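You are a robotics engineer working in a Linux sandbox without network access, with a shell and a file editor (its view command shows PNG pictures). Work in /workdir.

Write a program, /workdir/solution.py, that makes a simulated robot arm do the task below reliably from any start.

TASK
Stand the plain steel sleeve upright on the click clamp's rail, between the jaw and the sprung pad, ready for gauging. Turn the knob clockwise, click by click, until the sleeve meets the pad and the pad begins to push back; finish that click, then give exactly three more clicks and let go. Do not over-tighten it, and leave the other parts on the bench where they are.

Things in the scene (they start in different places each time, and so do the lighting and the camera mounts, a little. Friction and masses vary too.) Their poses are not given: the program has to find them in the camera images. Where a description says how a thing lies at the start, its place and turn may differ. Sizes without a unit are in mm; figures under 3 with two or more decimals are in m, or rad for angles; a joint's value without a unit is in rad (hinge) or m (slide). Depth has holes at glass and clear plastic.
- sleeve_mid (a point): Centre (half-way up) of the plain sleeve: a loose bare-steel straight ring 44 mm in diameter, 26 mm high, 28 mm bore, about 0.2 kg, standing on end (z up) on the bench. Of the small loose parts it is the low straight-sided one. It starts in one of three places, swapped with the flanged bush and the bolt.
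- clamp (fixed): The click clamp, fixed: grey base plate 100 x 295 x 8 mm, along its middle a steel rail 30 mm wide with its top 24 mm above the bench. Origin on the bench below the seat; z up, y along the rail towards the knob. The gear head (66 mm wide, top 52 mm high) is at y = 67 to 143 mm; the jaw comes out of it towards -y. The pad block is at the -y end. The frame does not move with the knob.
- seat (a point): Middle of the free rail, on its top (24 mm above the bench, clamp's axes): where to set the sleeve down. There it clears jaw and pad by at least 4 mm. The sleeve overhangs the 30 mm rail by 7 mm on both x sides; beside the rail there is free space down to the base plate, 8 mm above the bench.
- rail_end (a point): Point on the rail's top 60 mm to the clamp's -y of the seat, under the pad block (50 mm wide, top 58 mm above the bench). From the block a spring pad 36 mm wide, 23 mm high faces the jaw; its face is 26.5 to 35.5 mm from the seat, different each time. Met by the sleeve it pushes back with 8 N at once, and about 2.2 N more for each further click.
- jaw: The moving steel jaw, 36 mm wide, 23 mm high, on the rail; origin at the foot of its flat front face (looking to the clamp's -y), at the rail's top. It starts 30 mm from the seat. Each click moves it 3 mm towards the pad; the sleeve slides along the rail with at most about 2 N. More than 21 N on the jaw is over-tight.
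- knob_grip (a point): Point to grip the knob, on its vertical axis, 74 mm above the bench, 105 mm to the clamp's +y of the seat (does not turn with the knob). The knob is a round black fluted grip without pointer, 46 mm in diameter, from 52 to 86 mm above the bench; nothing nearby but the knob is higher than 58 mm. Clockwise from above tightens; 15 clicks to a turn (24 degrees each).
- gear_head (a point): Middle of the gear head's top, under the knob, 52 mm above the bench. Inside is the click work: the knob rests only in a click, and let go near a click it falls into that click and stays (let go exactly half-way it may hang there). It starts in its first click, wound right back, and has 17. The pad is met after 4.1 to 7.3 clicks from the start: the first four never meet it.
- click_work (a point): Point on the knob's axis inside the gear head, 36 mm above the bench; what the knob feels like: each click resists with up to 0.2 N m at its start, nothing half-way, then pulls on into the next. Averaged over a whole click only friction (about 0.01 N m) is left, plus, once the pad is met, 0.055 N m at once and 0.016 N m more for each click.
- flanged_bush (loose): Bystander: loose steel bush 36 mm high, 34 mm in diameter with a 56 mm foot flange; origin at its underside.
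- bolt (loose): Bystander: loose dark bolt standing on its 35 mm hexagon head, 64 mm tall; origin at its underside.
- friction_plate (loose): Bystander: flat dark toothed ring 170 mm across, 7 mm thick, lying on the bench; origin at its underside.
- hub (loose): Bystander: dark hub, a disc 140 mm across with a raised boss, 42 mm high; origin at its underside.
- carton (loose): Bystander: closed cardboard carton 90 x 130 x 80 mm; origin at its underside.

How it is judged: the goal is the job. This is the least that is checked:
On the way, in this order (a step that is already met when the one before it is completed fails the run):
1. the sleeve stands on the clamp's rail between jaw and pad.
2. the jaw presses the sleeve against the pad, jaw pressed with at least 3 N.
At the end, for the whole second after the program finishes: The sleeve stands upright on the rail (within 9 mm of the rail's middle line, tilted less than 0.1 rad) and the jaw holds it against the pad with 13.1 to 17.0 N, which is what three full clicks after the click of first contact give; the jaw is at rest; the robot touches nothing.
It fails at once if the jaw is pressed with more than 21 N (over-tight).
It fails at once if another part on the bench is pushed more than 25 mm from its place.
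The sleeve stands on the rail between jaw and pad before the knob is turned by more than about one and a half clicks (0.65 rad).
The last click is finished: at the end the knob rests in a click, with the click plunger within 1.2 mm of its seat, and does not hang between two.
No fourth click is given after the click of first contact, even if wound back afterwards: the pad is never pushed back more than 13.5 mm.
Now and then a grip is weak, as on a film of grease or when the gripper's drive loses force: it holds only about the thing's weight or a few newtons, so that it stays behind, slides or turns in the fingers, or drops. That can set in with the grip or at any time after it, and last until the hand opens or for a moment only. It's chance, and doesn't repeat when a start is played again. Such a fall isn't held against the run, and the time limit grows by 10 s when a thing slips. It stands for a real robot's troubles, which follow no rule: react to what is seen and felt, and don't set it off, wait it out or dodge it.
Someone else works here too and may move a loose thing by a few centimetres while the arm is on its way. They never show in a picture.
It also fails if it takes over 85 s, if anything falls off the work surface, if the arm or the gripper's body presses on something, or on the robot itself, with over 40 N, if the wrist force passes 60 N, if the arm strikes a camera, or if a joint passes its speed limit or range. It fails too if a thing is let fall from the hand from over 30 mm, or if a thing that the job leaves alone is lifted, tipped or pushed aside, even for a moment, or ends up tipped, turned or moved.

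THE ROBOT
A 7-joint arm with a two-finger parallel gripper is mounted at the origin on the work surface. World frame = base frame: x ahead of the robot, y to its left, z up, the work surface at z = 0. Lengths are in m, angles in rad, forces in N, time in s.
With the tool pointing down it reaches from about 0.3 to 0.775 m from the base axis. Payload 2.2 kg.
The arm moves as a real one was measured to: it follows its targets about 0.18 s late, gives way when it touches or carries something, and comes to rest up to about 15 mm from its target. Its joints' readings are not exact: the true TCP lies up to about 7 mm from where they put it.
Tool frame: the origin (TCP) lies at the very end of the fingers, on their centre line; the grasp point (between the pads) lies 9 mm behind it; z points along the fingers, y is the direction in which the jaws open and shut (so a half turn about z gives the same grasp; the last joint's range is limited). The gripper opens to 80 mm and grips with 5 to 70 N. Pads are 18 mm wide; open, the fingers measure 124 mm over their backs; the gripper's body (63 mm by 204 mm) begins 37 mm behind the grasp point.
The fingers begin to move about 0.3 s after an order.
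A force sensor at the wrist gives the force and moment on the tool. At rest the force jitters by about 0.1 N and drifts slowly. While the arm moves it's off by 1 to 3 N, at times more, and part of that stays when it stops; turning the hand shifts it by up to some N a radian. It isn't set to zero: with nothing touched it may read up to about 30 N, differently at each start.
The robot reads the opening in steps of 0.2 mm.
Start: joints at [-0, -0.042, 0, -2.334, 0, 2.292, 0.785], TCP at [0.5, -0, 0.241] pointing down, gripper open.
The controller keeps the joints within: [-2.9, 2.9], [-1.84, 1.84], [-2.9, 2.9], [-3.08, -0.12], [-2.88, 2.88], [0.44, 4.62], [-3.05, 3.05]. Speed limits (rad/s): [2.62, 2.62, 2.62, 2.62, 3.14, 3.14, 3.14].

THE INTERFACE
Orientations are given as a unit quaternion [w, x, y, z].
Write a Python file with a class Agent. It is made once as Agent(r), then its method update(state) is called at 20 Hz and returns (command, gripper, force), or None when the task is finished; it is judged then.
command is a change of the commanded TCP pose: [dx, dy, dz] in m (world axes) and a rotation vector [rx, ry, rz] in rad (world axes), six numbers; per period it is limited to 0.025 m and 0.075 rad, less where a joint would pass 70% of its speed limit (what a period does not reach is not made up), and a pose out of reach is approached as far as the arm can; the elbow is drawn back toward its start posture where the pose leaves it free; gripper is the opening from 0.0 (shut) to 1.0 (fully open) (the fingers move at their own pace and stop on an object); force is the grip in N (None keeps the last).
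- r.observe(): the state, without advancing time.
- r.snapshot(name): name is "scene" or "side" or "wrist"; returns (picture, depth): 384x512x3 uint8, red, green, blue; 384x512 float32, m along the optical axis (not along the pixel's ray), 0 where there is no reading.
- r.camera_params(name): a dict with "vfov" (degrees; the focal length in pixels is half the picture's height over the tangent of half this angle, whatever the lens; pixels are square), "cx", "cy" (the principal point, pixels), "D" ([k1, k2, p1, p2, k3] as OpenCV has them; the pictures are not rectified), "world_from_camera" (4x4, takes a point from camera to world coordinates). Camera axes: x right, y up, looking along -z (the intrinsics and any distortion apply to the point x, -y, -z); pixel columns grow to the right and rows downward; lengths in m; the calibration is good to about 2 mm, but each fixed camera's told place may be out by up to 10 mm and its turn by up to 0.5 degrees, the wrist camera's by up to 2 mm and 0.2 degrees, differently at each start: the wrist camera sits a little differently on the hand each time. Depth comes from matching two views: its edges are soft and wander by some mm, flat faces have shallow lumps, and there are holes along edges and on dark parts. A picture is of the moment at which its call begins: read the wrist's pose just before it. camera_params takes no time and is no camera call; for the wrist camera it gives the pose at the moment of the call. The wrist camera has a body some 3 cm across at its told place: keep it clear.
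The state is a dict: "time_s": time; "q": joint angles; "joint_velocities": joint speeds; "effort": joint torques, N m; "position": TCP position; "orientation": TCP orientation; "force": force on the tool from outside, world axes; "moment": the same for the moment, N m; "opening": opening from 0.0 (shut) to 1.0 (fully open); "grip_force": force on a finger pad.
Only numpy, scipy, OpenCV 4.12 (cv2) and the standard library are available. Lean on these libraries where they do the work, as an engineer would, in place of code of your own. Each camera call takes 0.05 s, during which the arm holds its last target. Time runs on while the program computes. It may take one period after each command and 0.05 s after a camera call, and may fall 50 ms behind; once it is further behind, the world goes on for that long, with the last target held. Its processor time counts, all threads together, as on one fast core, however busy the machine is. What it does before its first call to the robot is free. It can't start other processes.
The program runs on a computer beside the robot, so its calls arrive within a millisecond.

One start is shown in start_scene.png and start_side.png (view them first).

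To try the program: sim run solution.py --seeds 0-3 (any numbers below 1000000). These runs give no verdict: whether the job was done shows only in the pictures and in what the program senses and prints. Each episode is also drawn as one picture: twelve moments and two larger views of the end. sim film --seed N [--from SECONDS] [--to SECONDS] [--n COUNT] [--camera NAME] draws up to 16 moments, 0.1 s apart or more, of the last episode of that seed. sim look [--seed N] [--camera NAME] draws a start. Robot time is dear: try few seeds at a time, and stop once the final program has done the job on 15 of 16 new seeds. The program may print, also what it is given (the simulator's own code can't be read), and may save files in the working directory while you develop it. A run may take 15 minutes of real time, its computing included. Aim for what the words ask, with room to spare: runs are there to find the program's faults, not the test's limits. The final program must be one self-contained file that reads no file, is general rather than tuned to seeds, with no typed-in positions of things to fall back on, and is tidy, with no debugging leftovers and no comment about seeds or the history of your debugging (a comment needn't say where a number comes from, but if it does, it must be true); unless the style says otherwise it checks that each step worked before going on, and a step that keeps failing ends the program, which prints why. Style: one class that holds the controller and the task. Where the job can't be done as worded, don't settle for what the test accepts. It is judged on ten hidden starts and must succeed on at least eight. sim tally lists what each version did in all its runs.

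View /workdir/start_scene.png

View /workdir/start_side.png

```bash
cd /workdir; ls -la; sim --help; sim run --help; sim look --help; sim film --help; nproc; python3 -V
```

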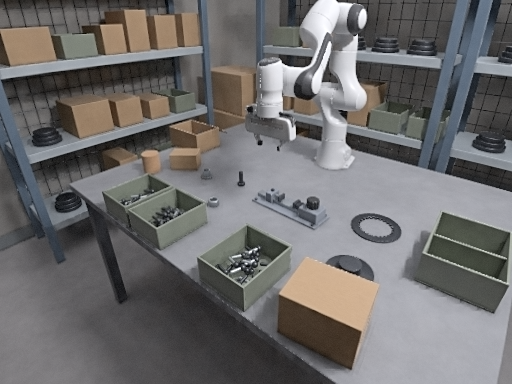

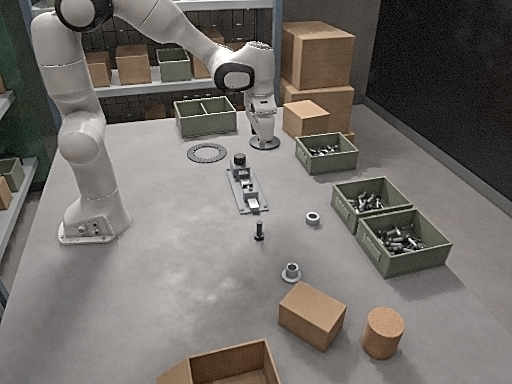

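```text
total 608
drwxr-xr-x  3 agent agent   4096 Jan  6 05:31 .
drwxr-xr-x 23 root  root    4096 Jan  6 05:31 ..
drwxr-xr-x  2 agent agent   4096 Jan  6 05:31 pics
-rw-r--r--  1 agent agent 289035 Jan  1  1970 start_scene.png
-rw-r--r--  1 agent agent 319359 Jan  1  1970 start_side.png
usage: sim [-h] {run,look,film,tally} ...

positional arguments:
  {run,look,film,tally}

options:
  -h, --help            show this help message and exit
usage: sim run [-h] [--seeds SEEDS] [--film] program

positional arguments:
  program

options:
  -h, --help     show this help message and exit
  --seeds SEEDS
  --film
usage: sim look [-h] [--seed SEED] [--camera CAMERA]

options:
  -h, --help       show this help message and exit
  --seed SEED
  --camera CAMERA
usage: sim film [-h] [--seed SEED] [--from START] [--to STOP] [--n N]
                [--camera CAMERA]

options:
  -h, --help       show this help message and exit
  --seed SEED
  --from START
  --to STOP
  --n N
  --camera CAMERA
4
Python 3.13.15
```

```bash
cd /workdir; mkdir -p dev; cat > dev/grab.py <<'E'
import numpy as np, pickle, time
class Agent:
    def __init__(s,r):
        s.r=r
        d={}
        for n in ('scene','side','wrist'):
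            st=r.observe(); p=r.camera_params(n); im,de=r.snapshot(n); d[n]=(im,de,p,st)
        print(st); print({n:d[n][2] for n in d})
        pickle.dump(d,open('dev/g_%d.pkl'%(time.time()*1000),'wb'))
    def update(s,st): return None
E
sim run dev/grab.py --seeds 0-5; ls dev pics; python3 -c "import cv2,scipy,matplotlib"
```

```text
seed 0: ran (1.45 s)
  peaks (forces smoothed over 0.04 s; joint_speed as a share of its limit): {'wrist_N': 0.04, 'joint_speed': 0.0}
  printed:
    {'time_s': 0.1, 'q': array([-6.12290648e-05, -3.87540158e-02,  1.17178641e-04, -2.33474022e+00,
            1.77673393e-05,  2.29233665e+00,  7.85396957e-01]), 'joint_velocities': array([-5.19333350e-04, -8.21203457e-04, -1.36802253e-04,  1.61064377e-04,
            5.78573613e-04,  5.85993853e-05,  2.26976273e-04]), 'effort': array([-5.68719503e-03, -2.74075997e+01, -2.25592435e-02,  2.10800590e+01,
            4.64226942e-01,  2.39770818e+00, -2.25453802e-02]), 'position': array([4.99490103e-01, 2.93689892e-05, 2.39481670e-01]), 'orientation': array([-4.33812282e-06,  9.99998335e-01,  2.20714449e-05, -1.82477764e-03]), 'force': array([  3.24457808,   6.10957272, -10.37171605]), 'moment': array([ 0.09068137, -0.08982855, -0.02182096]), 'grip_force': 0.0, 'opening': 1.0005217391304349}
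    {'scene': {'vfov': 63.079074998140214, 'cx': 253.41728009758313, 'cy': 182.9082625560966, 'D': array([-0.05387337,  0.        ,  0.        ,  0.        ,  0.        ]), 'world_from_camera': array([[-0.65563062, -0.36255498,  0.66234611,  1.3274315 ],
           [ 0.75499334, -0.32819092,  0.56769338,  0.66112825],
           [ 0.01155592,  0.87226407,  0.48889862,  0.68330308],
           [ 0.        ,  0.        ,  0.        ,  1.        ]])}, 'side': {'vfov': 54.24875479124078, 'cx': 260.2865117593883, 'cy': 191.25159615309403, 'D': array([-0.0577097,  0.       ,  0.       ,  0.       ,  0.       ]), 'world_from_camera': array([[ 0.95522323,  0.16063366, -0.24848622,  0.2037991 ],
           [-0.29585564,  0.53057406, -0.79433029, -1.04588375],
           [ 0.00424416,  0.8322788 ,  0.55434104,  0.75134883],
           [ 0.        ,  0.        ,  0.        ,  1.        ]])}, 'wrist': {'vfov': 70.48063284668868, 'cx': 257.09880463629696, 'cy': 193.44879885657085, 'D': array([-0.01993929,  0.        ,  0.        ,  0.        ,  0.        ]), 'world_from_camera': array([[ 3.92153281e-04,  9.40975068e-01,  3.38475652e-01,
             5.70979238e-01],
           [-9.99999895e-01,  2.88988029e-04,  3.55188651e-04,
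             5.96825810e-03],
           [ 2.36408253e-04, -3.38475756e-01,  9.40975083e-01,
             3.31954389e-01],
           [ 0.00000000e+00,  0.00000000e+00,  0.00000000e+00,
             1.00000000e+00]])}}
seed 1: ran (1.45 s)
  peaks (forces smoothed over 0.04 s; joint_speed as a share of its limit): {'wrist_N': 0.04, 'joint_speed': 0.0}
  printed:
    {'time_s': 0.1, 'q': array([-6.93002495e-05, -3.87278923e-02,  1.22435017e-04, -2.33476078e+00,
            1.99662483e-06,  2.29233242e+00,  7.85403646e-01]), 'joint_velocities': array([-0.00034278, -0.00087073, -0.00074165,  0.00023219, -0.00065226,
            0.00054243,  0.0006433 ]), 'effort': array([-2.66554218e-03, -2.74116625e+01, -3.03130760e-02,  2.10736130e+01,
            4.71514367e-01,  2.39906053e+00, -1.56199184e-02]), 'position': array([4.99478250e-01, 2.62629131e-05, 2.39459428e-01]), 'orientation': array([ 1.67713800e-06,  9.99998288e-01,  2.25365772e-05, -1.85023584e-03]), 'force': array([ 1.0627587 , -6.08709578, -2.59630015]), 'moment': array([-0.02785616,  0.0438556 , -0.09561741]), 'grip_force': 0.0, 'opening': 1.0005217391304349}
    {'scene': {'vfov': 63.079074998140214, 'cx': 253.41728009758313, 'cy': 182.9082625560966, 'D': array([-0.05387337,  0.        ,  0.        ,  0.        ,  0.        ]), 'world_from_camera': array([[-0.64079759, -0.36187987,  0.67706824,  1.33195538],
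           [ 0.76766653, -0.31141124,  0.56009923,  0.64088287],
           [ 0.00815802,  0.87867286,  0.47735464,  0.64109766],
           [ 0.        ,  0.        ,  0.        ,  1.        ]])}, 'side': {'vfov': 54.24875479124078, 'cx': 260.2865117593883, 'cy': 191.25159615309403, 'D': array([-0.0577097,  0.       ,  0.       ,  0.       ,  0.       ]), 'world_from_camera': array([[ 0.94838582,  0.19792925, -0.24776672,  0.20347739],
           [-0.31620225,  0.53086323, -0.78625719, -1.03197064],
           [-0.02409305,  0.82401956,  0.56604884,  0.76624787],
           [ 0.        ,  0.        ,  0.        ,  1.        ]])}, 'wrist': {'vfov': 70.48063284668868, 'cx': 257.09880463629696, 'cy': 193.44879885657085, 'D': array([-0.01993929,  0.        ,  0.        ,  0.        ,  0.        ]), 'world_from_camera': array([[ 3.92153281e-04,  9.40975068e-01,  3.38475652e-01,
             5.70979165e-01],
           [-9.99999895e-01,  2.88988029e-04,  3.55188651e-04,
             5.96740749e-03],
           [ 2.36408253e-04, -3.38475756e-01,  9.40975083e-01,
             3.31954535e-01],
           [ 0.00000000e+00,  0.00000000e+00,  0.00000000e+00,
             1.00000000e+00]])}}
seed 2: ran (1.45 s)
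  peaks (forces smoothed over 0.04 s; joint_speed as a share of its limit): {'wrist_N': 0.04, 'joint_speed': 0.0}
  printed:
    {'time_s': 0.1, 'q': array([-6.25815144e-05, -3.87165830e-02,  1.05328774e-04, -2.33476322e+00,
           -8.51163263e-06,  2.29235445e+00,  7.85381569e-01]), 'joint_velocities': array([ 6.37622137e-04, -6.71141056e-04, -9.79003182e-05, -4.41880487e-04,
           -9.35950293e-06,  1.11031730e-03,  5.49424000e-04]), 'effort': array([-5.82703967e-03, -2.74143849e+01, -3.63212112e-02,  2.10727354e+01,
            4.64383651e-01,  2.40495177e+00, -1.61040502e-02]), 'position': array([4.99481025e-01, 2.00246487e-05, 2.39454655e-01]), 'orientation': array([ 5.25358341e-06,  9.99998295e-01,  3.18660449e-05, -1.84608930e-03]), 'force': array([-0.22812437, -2.33317915, -9.14440648]), 'moment': array([ 0.15651524, -0.01721467, -0.00211489]), 'grip_force': 0.0, 'opening': 1.0005217391304349}
    {'scene': {'vfov': 63.079074998140214, 'cx': 253.41728009758313, 'cy': 182.9082625560966, 'D': array([-0.05387337,  0.        ,  0.        ,  0.        ,  0.        ]), 'world_from_camera': array([[-0.65310691, -0.37591771,  0.65737146,  1.34545803],
           [ 0.75700506, -0.30132545,  0.57978127,  0.67050808],
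           [-0.0198673 ,  0.87629267,  0.48136934,  0.66510646],
           [ 0.        ,  0.        ,  0.        ,  1.        ]])}, 'side': {'vfov': 54.24875479124078, 'cx': 260.2865117593883, 'cy': 191.25159615309403, 'D': array([-0.0577097,  0.       ,  0.       ,  0.       ,  0.       ]), 'world_from_camera': array([[ 0.94990068,  0.17076872, -0.26177613,  0.20085744],
           [-0.31228367,  0.55324326, -0.7722699 , -1.0255752 ],
           [ 0.01294634,  0.81532811,  0.57885444,  0.788712  ],
           [ 0.        ,  0.        ,  0.        ,  1.        ]])}, 'wrist': {'vfov': 70.48063284668868, 'cx': 257.09880463629696, 'cy': 193.44879885657085, 'D': array([-0.01993929,  0.        ,  0.        ,  0.        ,  0.        ]), 'world_from_camera': array([[ 3.92153281e-04,  9.40975068e-01,  3.38475652e-01,
             5.70979231e-01],
           [-9.99999895e-01,  2.88988029e-04,  3.55188651e-04,
             5.96315866e-03],
           [ 2.36408253e-04, -3.38475756e-01,  9.40975083e-01,
             3.31956252e-01],
           [ 0.00000000e+00,  0.00000000e+00,  0.00000000e+00,
             1.00000000e+00]])}}
seed 3: ran (1.45 s)
  peaks (forces smoothed over 0.04 s; joint_speed as a share of its limit): {'wrist_N': 0.04, 'joint_speed': 0.0}
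  printed:
    {'time_s': 0.1, 'q': array([-7.04384226e-05, -3.87468174e-02,  1.01390608e-04, -2.33474640e+00,
           -7.37755747e-06,  2.29230787e+00,  7.85394893e-01]), 'joint_velocities': array([ 0.00018474, -0.00019938,  0.00072259, -0.00076236, -0.00013855,
           -0.00046302,  0.00042341]), 'effort': array([-9.92242491e-04, -2.74057918e+01, -3.41851099e-02,  2.10727067e+01,
            4.72414337e-01,  2.39399791e+00, -1.93693889e-02]), 'position': array([4.99480565e-01, 1.42693184e-05, 2.39472915e-01]), 'orientation': array([ 4.75539524e-06,  9.99998296e-01,  1.89330393e-05, -1.84585519e-03]), 'force': array([ 2.83361796, -0.02333245,  0.36612457]), 'moment': array([ 0.00348998, -0.02395501, -0.00051634]), 'grip_force': 0.0, 'opening': 1.0005217391304349}
    {'scene': {'vfov': 63.079074998140214, 'cx': 253.41728009758313, 'cy': 182.9082625560966, 'D': array([-0.05387337,  0.        ,  0.        ,  0.        ,  0.        ]), 'world_from_camera': array([[-0.6524186 , -0.37076974,  0.66096881,  1.3459834 ],
           [ 0.75780884, -0.30914887,  0.57458919,  0.65597072],
           [-0.00870253,  0.87576068,  0.48266706,  0.66667091],
           [ 0.        ,  0.        ,  0.        ,  1.        ]])}, 'side': {'vfov': 54.24875479124078, 'cx': 260.2865117593883, 'cy': 191.25159615309403, 'D': array([-0.0577097,  0.       ,  0.       ,  0.       ,  0.       ]), 'world_from_camera': array([[ 0.9505455 ,  0.16465371, -0.26334847,  0.18325623],
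           [-0.31034761,  0.53670612, -0.7846215 , -1.01819492],
           [ 0.01214989,  0.827548  ,  0.56126347,  0.75393112],
           [ 0.        ,  0.        ,  0.        ,  1.        ]])}, 'wrist': {'vfov': 70.48063284668868, 'cx': 257.09880463629696, 'cy': 193.44879885657085, 'D': array([-0.01993929,  0.        ,  0.        ,  0.        ,  0.        ]), 'world_from_camera': array([[ 3.92153281e-04,  9.40975068e-01,  3.38475652e-01,
             5.70978933e-01],
           [-9.99999895e-01,  2.88988029e-04,  3.55188651e-04,
             5.96658208e-03],
           [ 2.36408253e-04, -3.38475756e-01,  9.40975083e-01,
             3.31954295e-01],
           [ 0.00000000e+00,  0.00000000e+00,  0.00000000e+00,
             1.00000000e+00]])}}
seed 4: ran (1.45 s)
  peaks (forces smoothed over 0.04 s; joint_speed as a share of its limit): {'wrist_N': 0.04, 'joint_speed': 0.0}
  printed:
    {'time_s': 0.1, 'q': array([-1.03129657e-04, -3.87411368e-02,  8.73761520e-05, -2.33473453e+00,
           -4.24820417e-07,  2.29232333e+00,  7.85410176e-01]), 'joint_velocities': array([-3.25859497e-04, -5.90425947e-04,  3.54212392e-04, -3.85597037e-04,
           -5.14077752e-05,  9.03444819e-04,  7.73275475e-04]), 'effort': array([-5.20753901e-03, -2.74094844e+01, -3.03629938e-02,  2.10679128e+01,
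            4.67256396e-01,  2.40495014e+00, -1.58126945e-02]), 'position': array([ 4.99488323e-01, -8.26316344e-06,  2.39476520e-01]), 'orientation': array([ 1.84888816e-06,  9.99998316e-01, -1.43568937e-05, -1.83503224e-03]), 'force': array([-7.59471565, -0.73926848, -2.1654168 ]), 'moment': array([-0.00885536,  0.21419723, -0.01843334]), 'grip_force': 0.0, 'opening': 1.0005217391304349}
    {'scene': {'vfov': 63.079074998140214, 'cx': 253.41728009758313, 'cy': 182.9082625560966, 'D': array([-0.05387337,  0.        ,  0.        ,  0.        ,  0.        ]), 'world_from_camera': array([[-0.64158439, -0.36184161,  0.6763432 ,  1.34312732],
           [ 0.76702726, -0.29549785,  0.56951752,  0.67984119],
           [-0.00621717,  0.88416722,  0.46712918,  0.66973567],
           [ 0.        ,  0.        ,  0.        ,  1.        ]])}, 'side': {'vfov': 54.24875479124078, 'cx': 260.2865117593883, 'cy': 191.25159615309403, 'D': array([-0.0577097,  0.       ,  0.       ,  0.       ,  0.       ]), 'world_from_camera': array([[ 0.96598104,  0.14795159, -0.21211072,  0.21892577],
           [-0.2586065 ,  0.54685148, -0.79628898, -1.06049097],
           [-0.00181916,  0.82405327,  0.56650941,  0.78090231],
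           [ 0.        ,  0.        ,  0.        ,  1.        ]])}, 'wrist': {'vfov': 70.48063284668868, 'cx': 257.09880463629696, 'cy': 193.44879885657085, 'D': array([-0.01993929,  0.        ,  0.        ,  0.        ,  0.        ]), 'world_from_camera': array([[ 3.92153281e-04,  9.40975068e-01,  3.38475652e-01,
             5.70979272e-01],
           [-9.99999895e-01,  2.88988029e-04,  3.55188651e-04,
             5.96854588e-03],
           [ 2.36408253e-04, -3.38475756e-01,  9.40975083e-01,
             3.31954360e-01],
           [ 0.00000000e+00,  0.00000000e+00,  0.00000000e+00,
             1.00000000e+00]])}}
seed 5: ran (1.45 s)
  peaks (forces smoothed over 0.04 s; joint_speed as a share of its limit): {'wrist_N': 0.04, 'joint_speed': 0.0}
  printed:
    {'time_s': 0.1, 'q': array([-5.36224220e-05, -3.87456579e-02,  9.26371741e-05, -2.33474295e+00,
            3.87189479e-06,  2.29233490e+00,  7.85414908e-01]), 'joint_velocities': array([ 0.00080264, -0.00024982,  0.00050976, -0.00129425, -0.00012918,
            0.00047002, -0.00058578]), 'effort': array([-8.15665132e-03, -2.74197024e+01, -2.90412115e-02,  2.10675056e+01,
            4.66456463e-01,  2.40388051e+00, -1.82370292e-02]), 'position': array([4.99487814e-01, 1.95292123e-05, 2.39476174e-01]), 'orientation': array([ 3.95094014e-07,  9.99998323e-01,  9.23732182e-06, -1.83119469e-03]), 'force': array([ 1.42892181, -7.32685608, -1.47872158]), 'moment': array([-0.4902232 , -0.11661866,  0.12931072]), 'grip_force': 0.0, 'opening': 1.0005217391304349}
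    {'scene': {'vfov': 63.079074998140214, 'cx': 253.41728009758313, 'cy': 182.9082625560966, 'D': array([-0.05387337,  0.        ,  0.        ,  0.        ,  0.        ]), 'world_from_camera': array([[-0.67045583, -0.33902491,  0.65996294,  1.33567195],
           [ 0.74166016, -0.33107374,  0.58337842,  0.65145192],
           [ 0.02071658,  0.88059769,  0.47341159,  0.6675126 ],
           [ 0.        ,  0.        ,  0.        ,  1.        ]])}, 'side': {'vfov': 54.24875479124078, 'cx': 260.2865117593883, 'cy': 191.25159615309403, 'D': array([-0.0577097,  0.       ,  0.       ,  0.       ,  0.       ]), 'world_from_camera': array([[ 0.9471093 ,  0.19353856, -0.25598203,  0.18430188],
           [-0.32018652,  0.51632794, -0.79428336, -1.03567374],
           [-0.02155378,  0.83423515,  0.55098743,  0.77391248],
           [ 0.        ,  0.        ,  0.        ,  1.        ]])}, 'wrist': {'vfov': 70.48063284668868, 'cx': 257.09880463629696, 'cy': 193.44879885657085, 'D': array([-0.01993929,  0.        ,  0.        ,  0.        ,  0.        ]), 'world_from_camera': array([[ 3.92153281e-04,  9.40975068e-01,  3.38475652e-01,
             5.70979206e-01],
           [-9.99999895e-01,  2.88988029e-04,  3.55188651e-04,
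             5.96357115e-03],
           [ 2.36408253e-04, -3.38475756e-01,  9.40975083e-01,
             3.31956043e-01],
           [ 0.00000000e+00,  0.00000000e+00,  0.00000000e+00,
             1.00000000e+00]])}}
6 run
dev:
g_1799213517142.pkl
g_1799213517240.pkl
g_1799213517254.pkl
g_1799213517295.pkl
g_1799213519971.pkl
g_1799213520033.pkl
grab.py

pics:
Traceback (most recent call last):
  File "<string>", line 1, in <module>
    import cv2,scipy,matplotlib
ModuleNotFoundError: No module named 'matplotlib'
```

```bash
cd /workdir; cat > dev/v1.py <<'E'
import pickle,glob,numpy as np,cv2
def cloud(de,p):
    h,w=de.shape; f=h/2/np.tan(np.radians(p['vfov'])/2)
    K=np.array([[f,0,p['cx']],[0,f,p['cy']],[0,0,1]])
    u,v=np.meshgrid(np.arange(w),np.arange(h))
    n=cv2.undistortPoints(np.stack([u,v],-1).reshape(-1,1,2).astype(float),K,p['D']).reshape(h,w,2)
    P=np.stack([n[...,0]*de,-n[...,1]*de,-de],-1); T=p['world_from_camera']
    return P@T[:3,:3].T+T[:3,3]
if __name__=='__main__':
  rows=[];rows2=[]
  for f in sorted(glob.glob('dev/g_*.pkl')):
    d=pickle.load(open(f,'rb'))
    rows.append(np.hstack([d[n][0][...,::-1] for n in d]))
    r=[]
    for n in d:
        P=cloud(d[n][1],d[n][2]); c=cv2.applyColorMap(np.clip((P[...,2]+.02)/.12*255,0,255).astype(np.uint8),cv2.COLORMAP_TURBO); c[d[n][1]==0]=0; r.append(c)
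    rows2.append(np.hstack(r))
  cv2.imwrite('dev/a.png',np.vstack(rows[:3]));cv2.imwrite('dev/b.png',np.vstack(rows[3:]));cv2.imwrite('dev/c.png',np.vstack(rows2[:3]))
E
python3 dev/v1.py
```

View /workdir/dev/a.png

View /workdir/dev/b.png

View /workdir/dev/c.png

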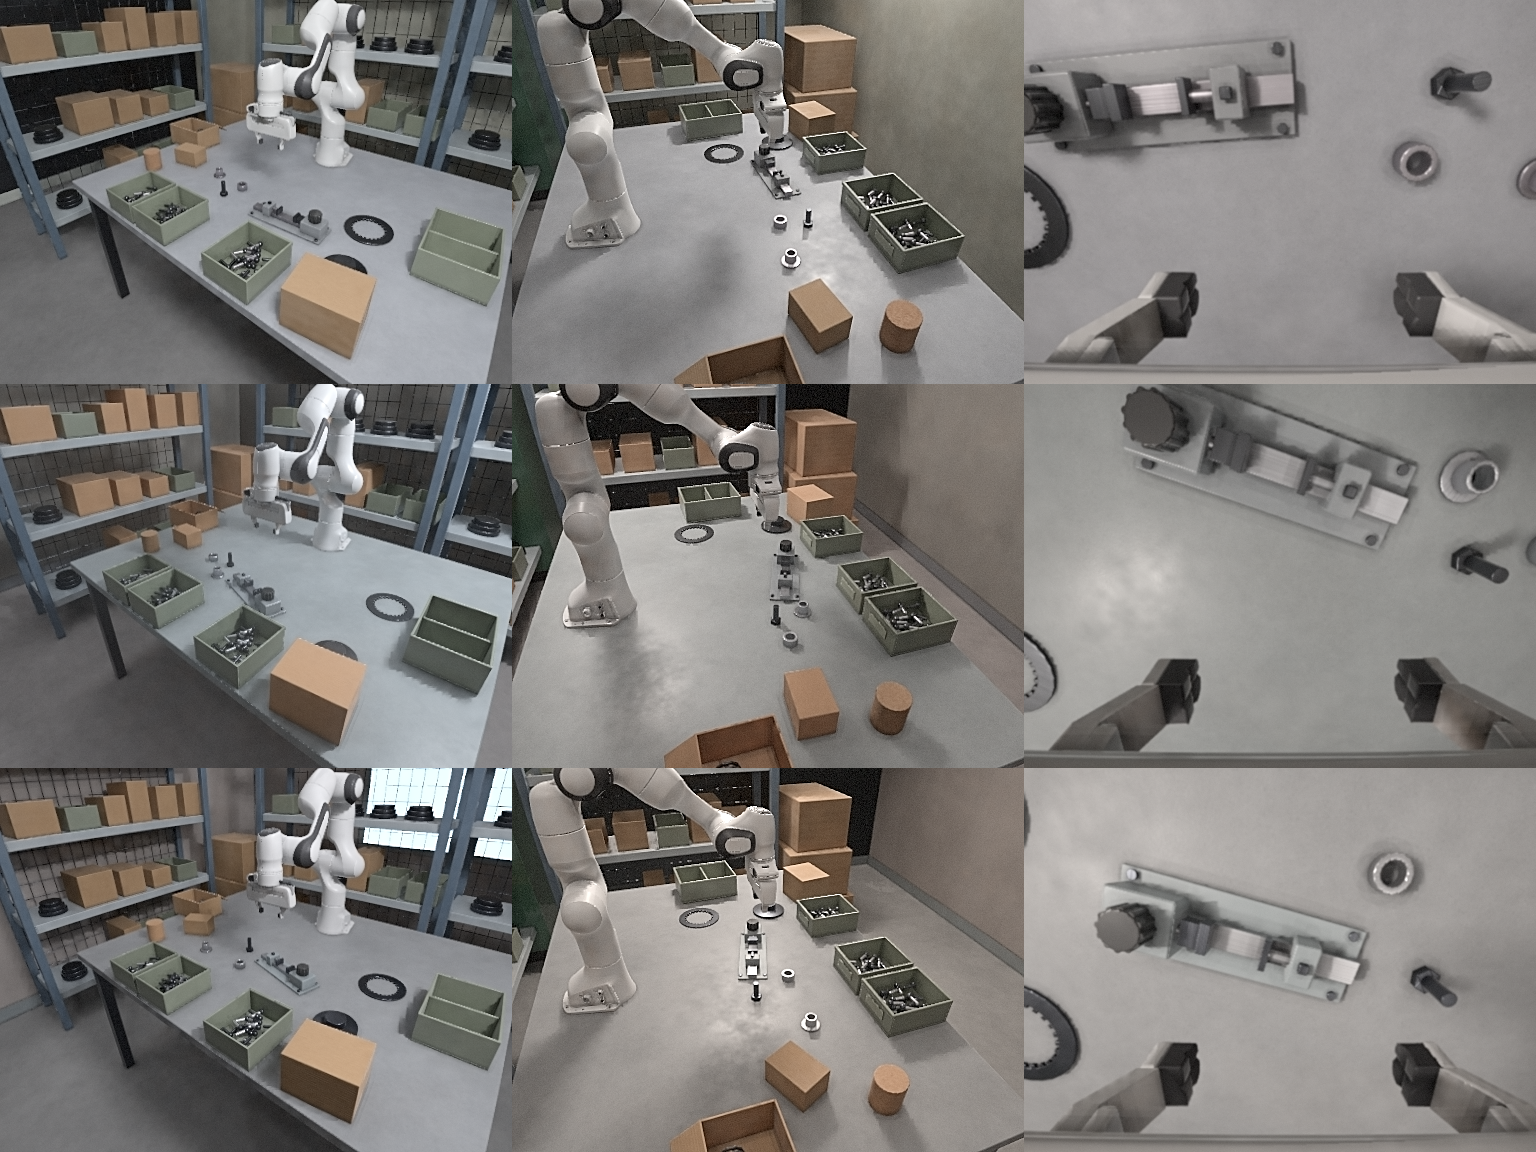

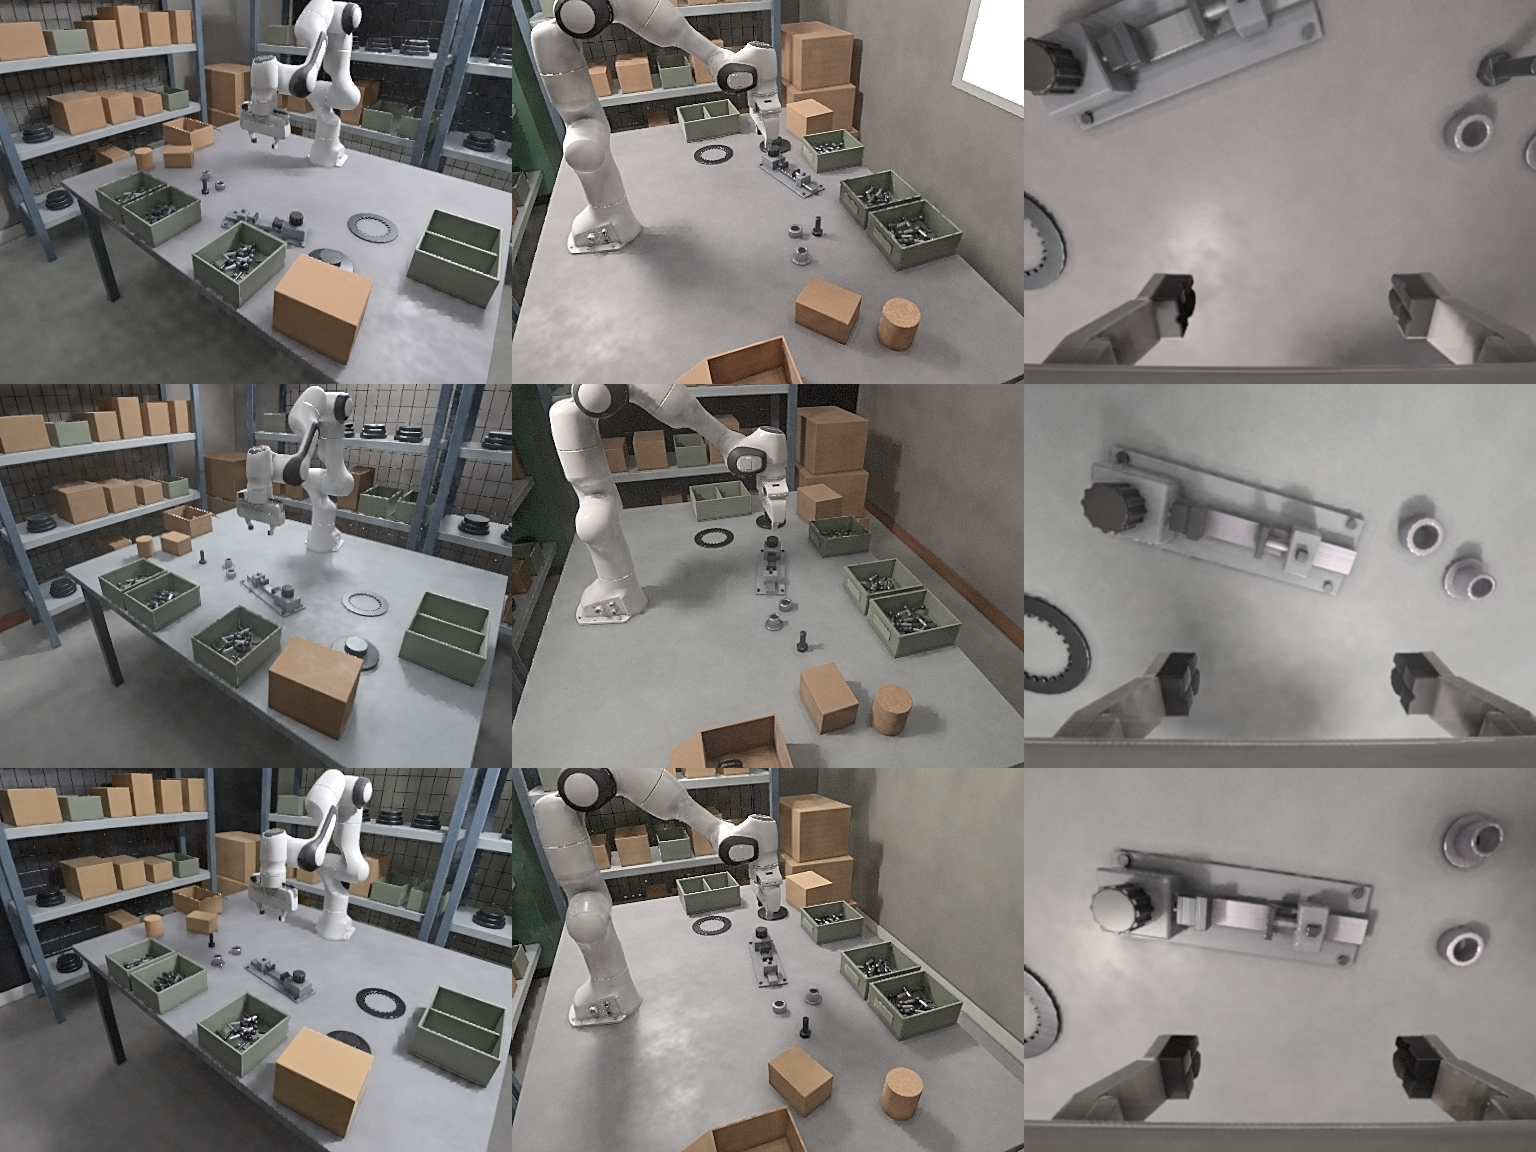

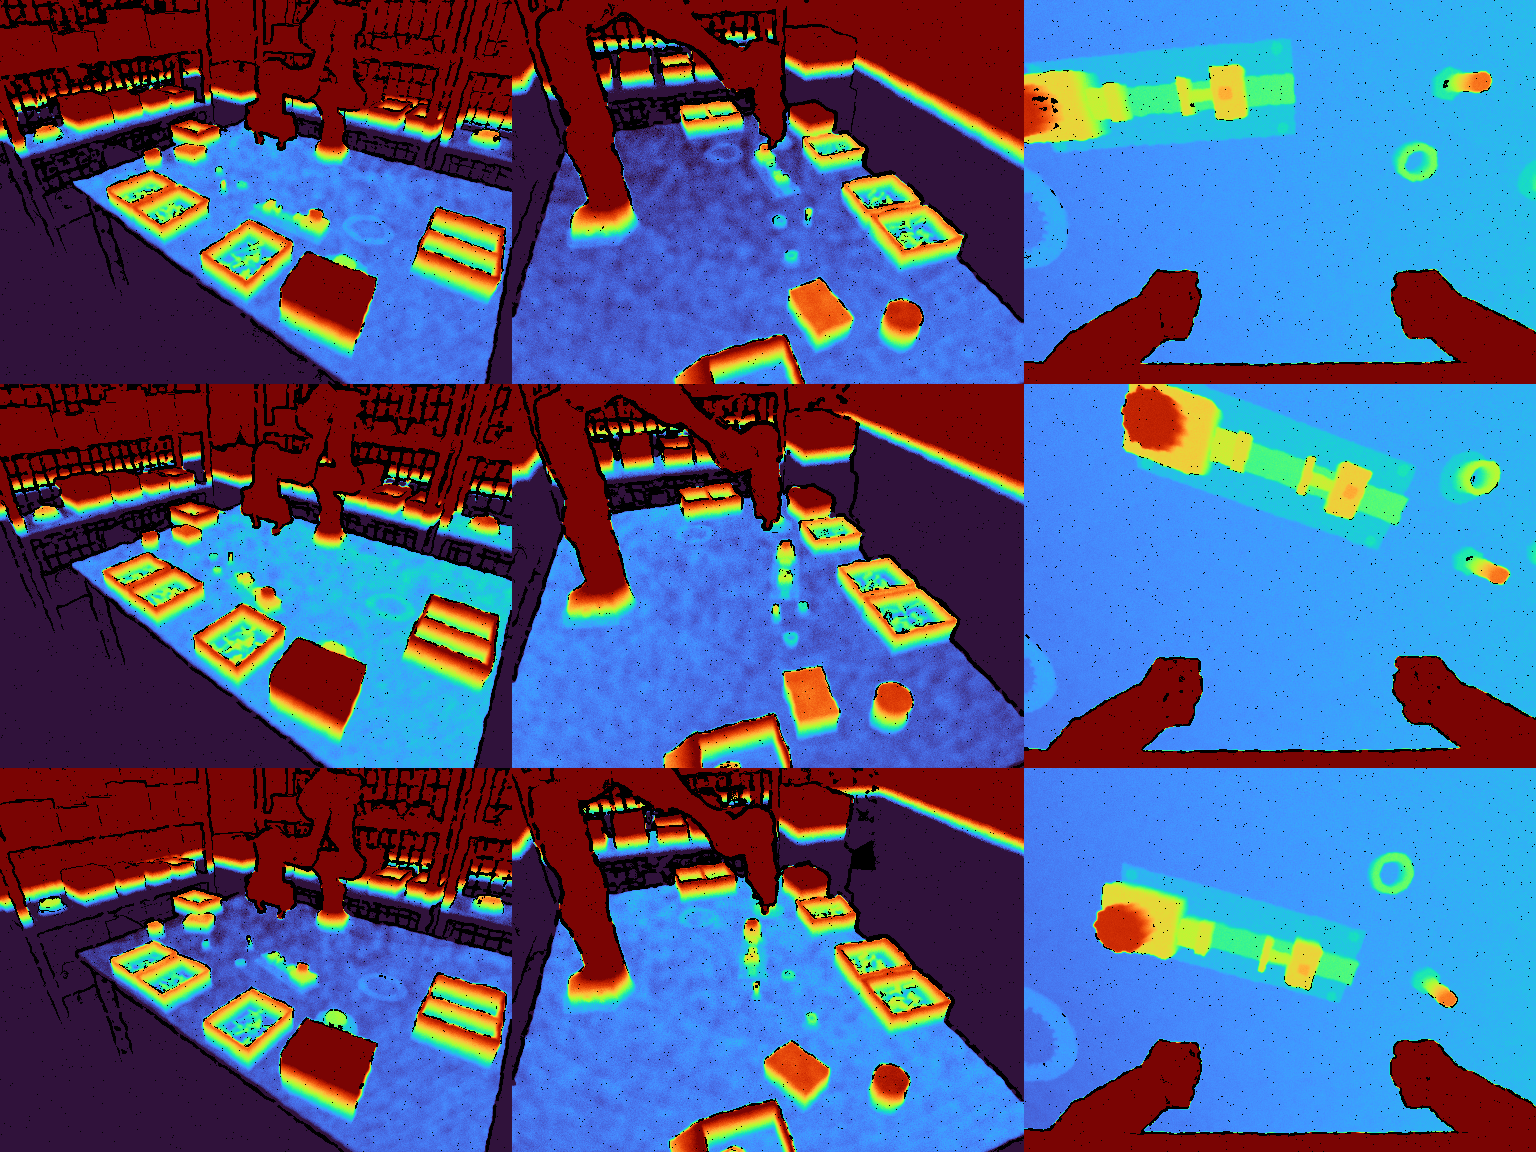

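```bash
cd /workdir; cat > dev/v2.py <<'E'
import sys; sys.path.insert(0,'dev')
from v1 import *
np.set_printoptions(precision=4,suppress=True)
out=[]
for f in sorted(glob.glob('dev/g_*.pkl')):
    d=pickle.load(open(f,'rb'))
    for n in d:
        P=cloud(d[n][1],d[n][2]); m=(d[n][1]>0)&(abs(P[...,2])<.03)&(P[...,0]>.2)&(P[...,0]<.75)&(abs(P[...,1])<.45)
        Q=P[m]; k=np.ones(len(Q),bool); A=np.c_[Q[:,0]-.5,Q[:,1],np.ones(len(Q))]
        for t in (.01,.006,.004,.003,.003):
            c=np.linalg.lstsq(A[k],Q[k,2],rcond=None)[0]; r=Q[:,2]-A@c; k=abs(r)<t
        print(n,c,r[k].std(),k.mean())
    R=P[...,2]-(c[0]*(P[...,0]-.5)+c[1]*P[...,1]+c[2])
    out.append(cv2.applyColorMap(np.clip((R+.003)/.006*255,0,255).astype(np.uint8),cv2.COLORMAP_TURBO))
    st=d[n][3]
    from scipy.spatial.transform import Rotation as Ro
    Rt=Ro.from_quat(st['orientation'],scalar_first=True).as_matrix()
    T=d[n][2]['world_from_camera']; print(Rt.T@(T[:3,3]-st['position']))
    F=(P-st['position'])@Rt; m=(d[n][1]>0)&(F[...,2]>-.012)&(F[...,2]<.02)
    for s in (1,-1):
        G=F[m&(F[...,1]*s>0)]; print('  finger',np.percentile(G,[1,50,99],axis=0).T.ravel())
cv2.imwrite('dev/a.png',np.vstack([np.hstack(out[:3]),np.hstack(out[3:])]))
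E
python3 dev/v2.py
```

View /workdir/dev/a.png

```text
scene [ 0.0015 -0.0041  0.0004] 0.0015551035742970125 0.6664863611776525
side [ 0.0012 -0.0099 -0.0094] 0.0015401491578529325 0.7221060492905154
wrist [ 0.0017 -0.0163  0.0054] 0.0007787804855827197 0.8625241000448988
[ 0.0712 -0.0059 -0.0927]
  finger [-0.0444  0.0036  0.0087  0.0395  0.0423  0.0894 -0.0118 -0.0077  0.0169]
  finger [-0.0453  0.0051  0.0087 -0.0829 -0.0435 -0.0396 -0.0119 -0.0078  0.0164]
scene [-0.0071  0.0035  0.0068] 0.0015745205816431907 0.6870779619398404
side [-0.0074  0.0029 -0.0041] 0.0015471097409156314 0.7116433850559145
wrist [ 0.002  -0.0151  0.0046] 0.0007741168325557802 0.8667603654251581
[ 0.0712 -0.0059 -0.0927]
  finger [-0.038   0.0031  0.0075  0.0404  0.043   0.0866 -0.0119 -0.0074  0.0156]
  finger [-0.0478  0.0038  0.0075 -0.0808 -0.0426 -0.039  -0.0119 -0.0077  0.0162]
scene [-0.0016  0.0072 -0.0079] 0.0015771294676085715 0.6323091393635366
side [0.0078 0.0021 0.0024] 0.0015620673837415985 0.7055224167789109
wrist [ 0.0027 -0.0195  0.0038] 0.0007827886911492708 0.8917121218066947
[ 0.0712 -0.0059 -0.0928]
  finger [-0.0466  0.003   0.0068  0.0397  0.0427  0.0831 -0.0119 -0.0073  0.0146]
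  finger [-0.0412  0.0047  0.007  -0.0757 -0.0442 -0.0396 -0.0119 -0.0074  0.0151]
scene [ 0.0037  0.0018 -0.0063] 0.0015297673473963003 0.6857056512541553
side [-0.0025 -0.0029 -0.0069] 0.0015708208796670158 0.693221814328426
wrist [ 0.0018 -0.017   0.0046] 0.0007697708103481638 0.8759475170237502
[ 0.0712 -0.0059 -0.0928]
  finger [-0.0504  0.0031  0.0078  0.0381  0.0412  0.089  -0.0119 -0.0074  0.0173]
  finger [-0.0486  0.0045  0.0076 -0.0848 -0.0453 -0.0409 -0.0119 -0.0076  0.0156]
scene [-0.0091  0.0006  0.0092] 0.0015500834489929256 0.681821905464078
side [-0.0056  0.003  -0.0034] 0.0015518289120745466 0.6999880710962663
wrist [ 0.0016 -0.017   0.002 ] 0.0007861799829699058 0.8712141268664619
[ 0.0712 -0.006  -0.0927]
  finger [-0.0354  0.0046  0.0087  0.0396  0.0424  0.0879 -0.0119 -0.0063  0.0167]
  finger [-0.0436  0.0055  0.0087 -0.0884 -0.0435 -0.0395 -0.0119 -0.0062  0.0167]
scene [-0.0041 -0.0047  0.0097] 0.0015706280574959847 0.6921501706484642
side [0.0011 0.003  0.0053] 0.001574338523112846 0.6964207508858542
wrist [ 0.0027 -0.0182  0.0027] 0.0007825386101201578 0.8755505656792469
[ 0.0712 -0.0059 -0.0927]
  finger [-0.0354  0.007   0.0097  0.0402  0.0439  0.0844 -0.0119 -0.0068  0.0151]
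  finger [-0.0351  0.0066  0.0097 -0.0866 -0.0425 -0.0392 -0.0119 -0.0066  0.0183]
```

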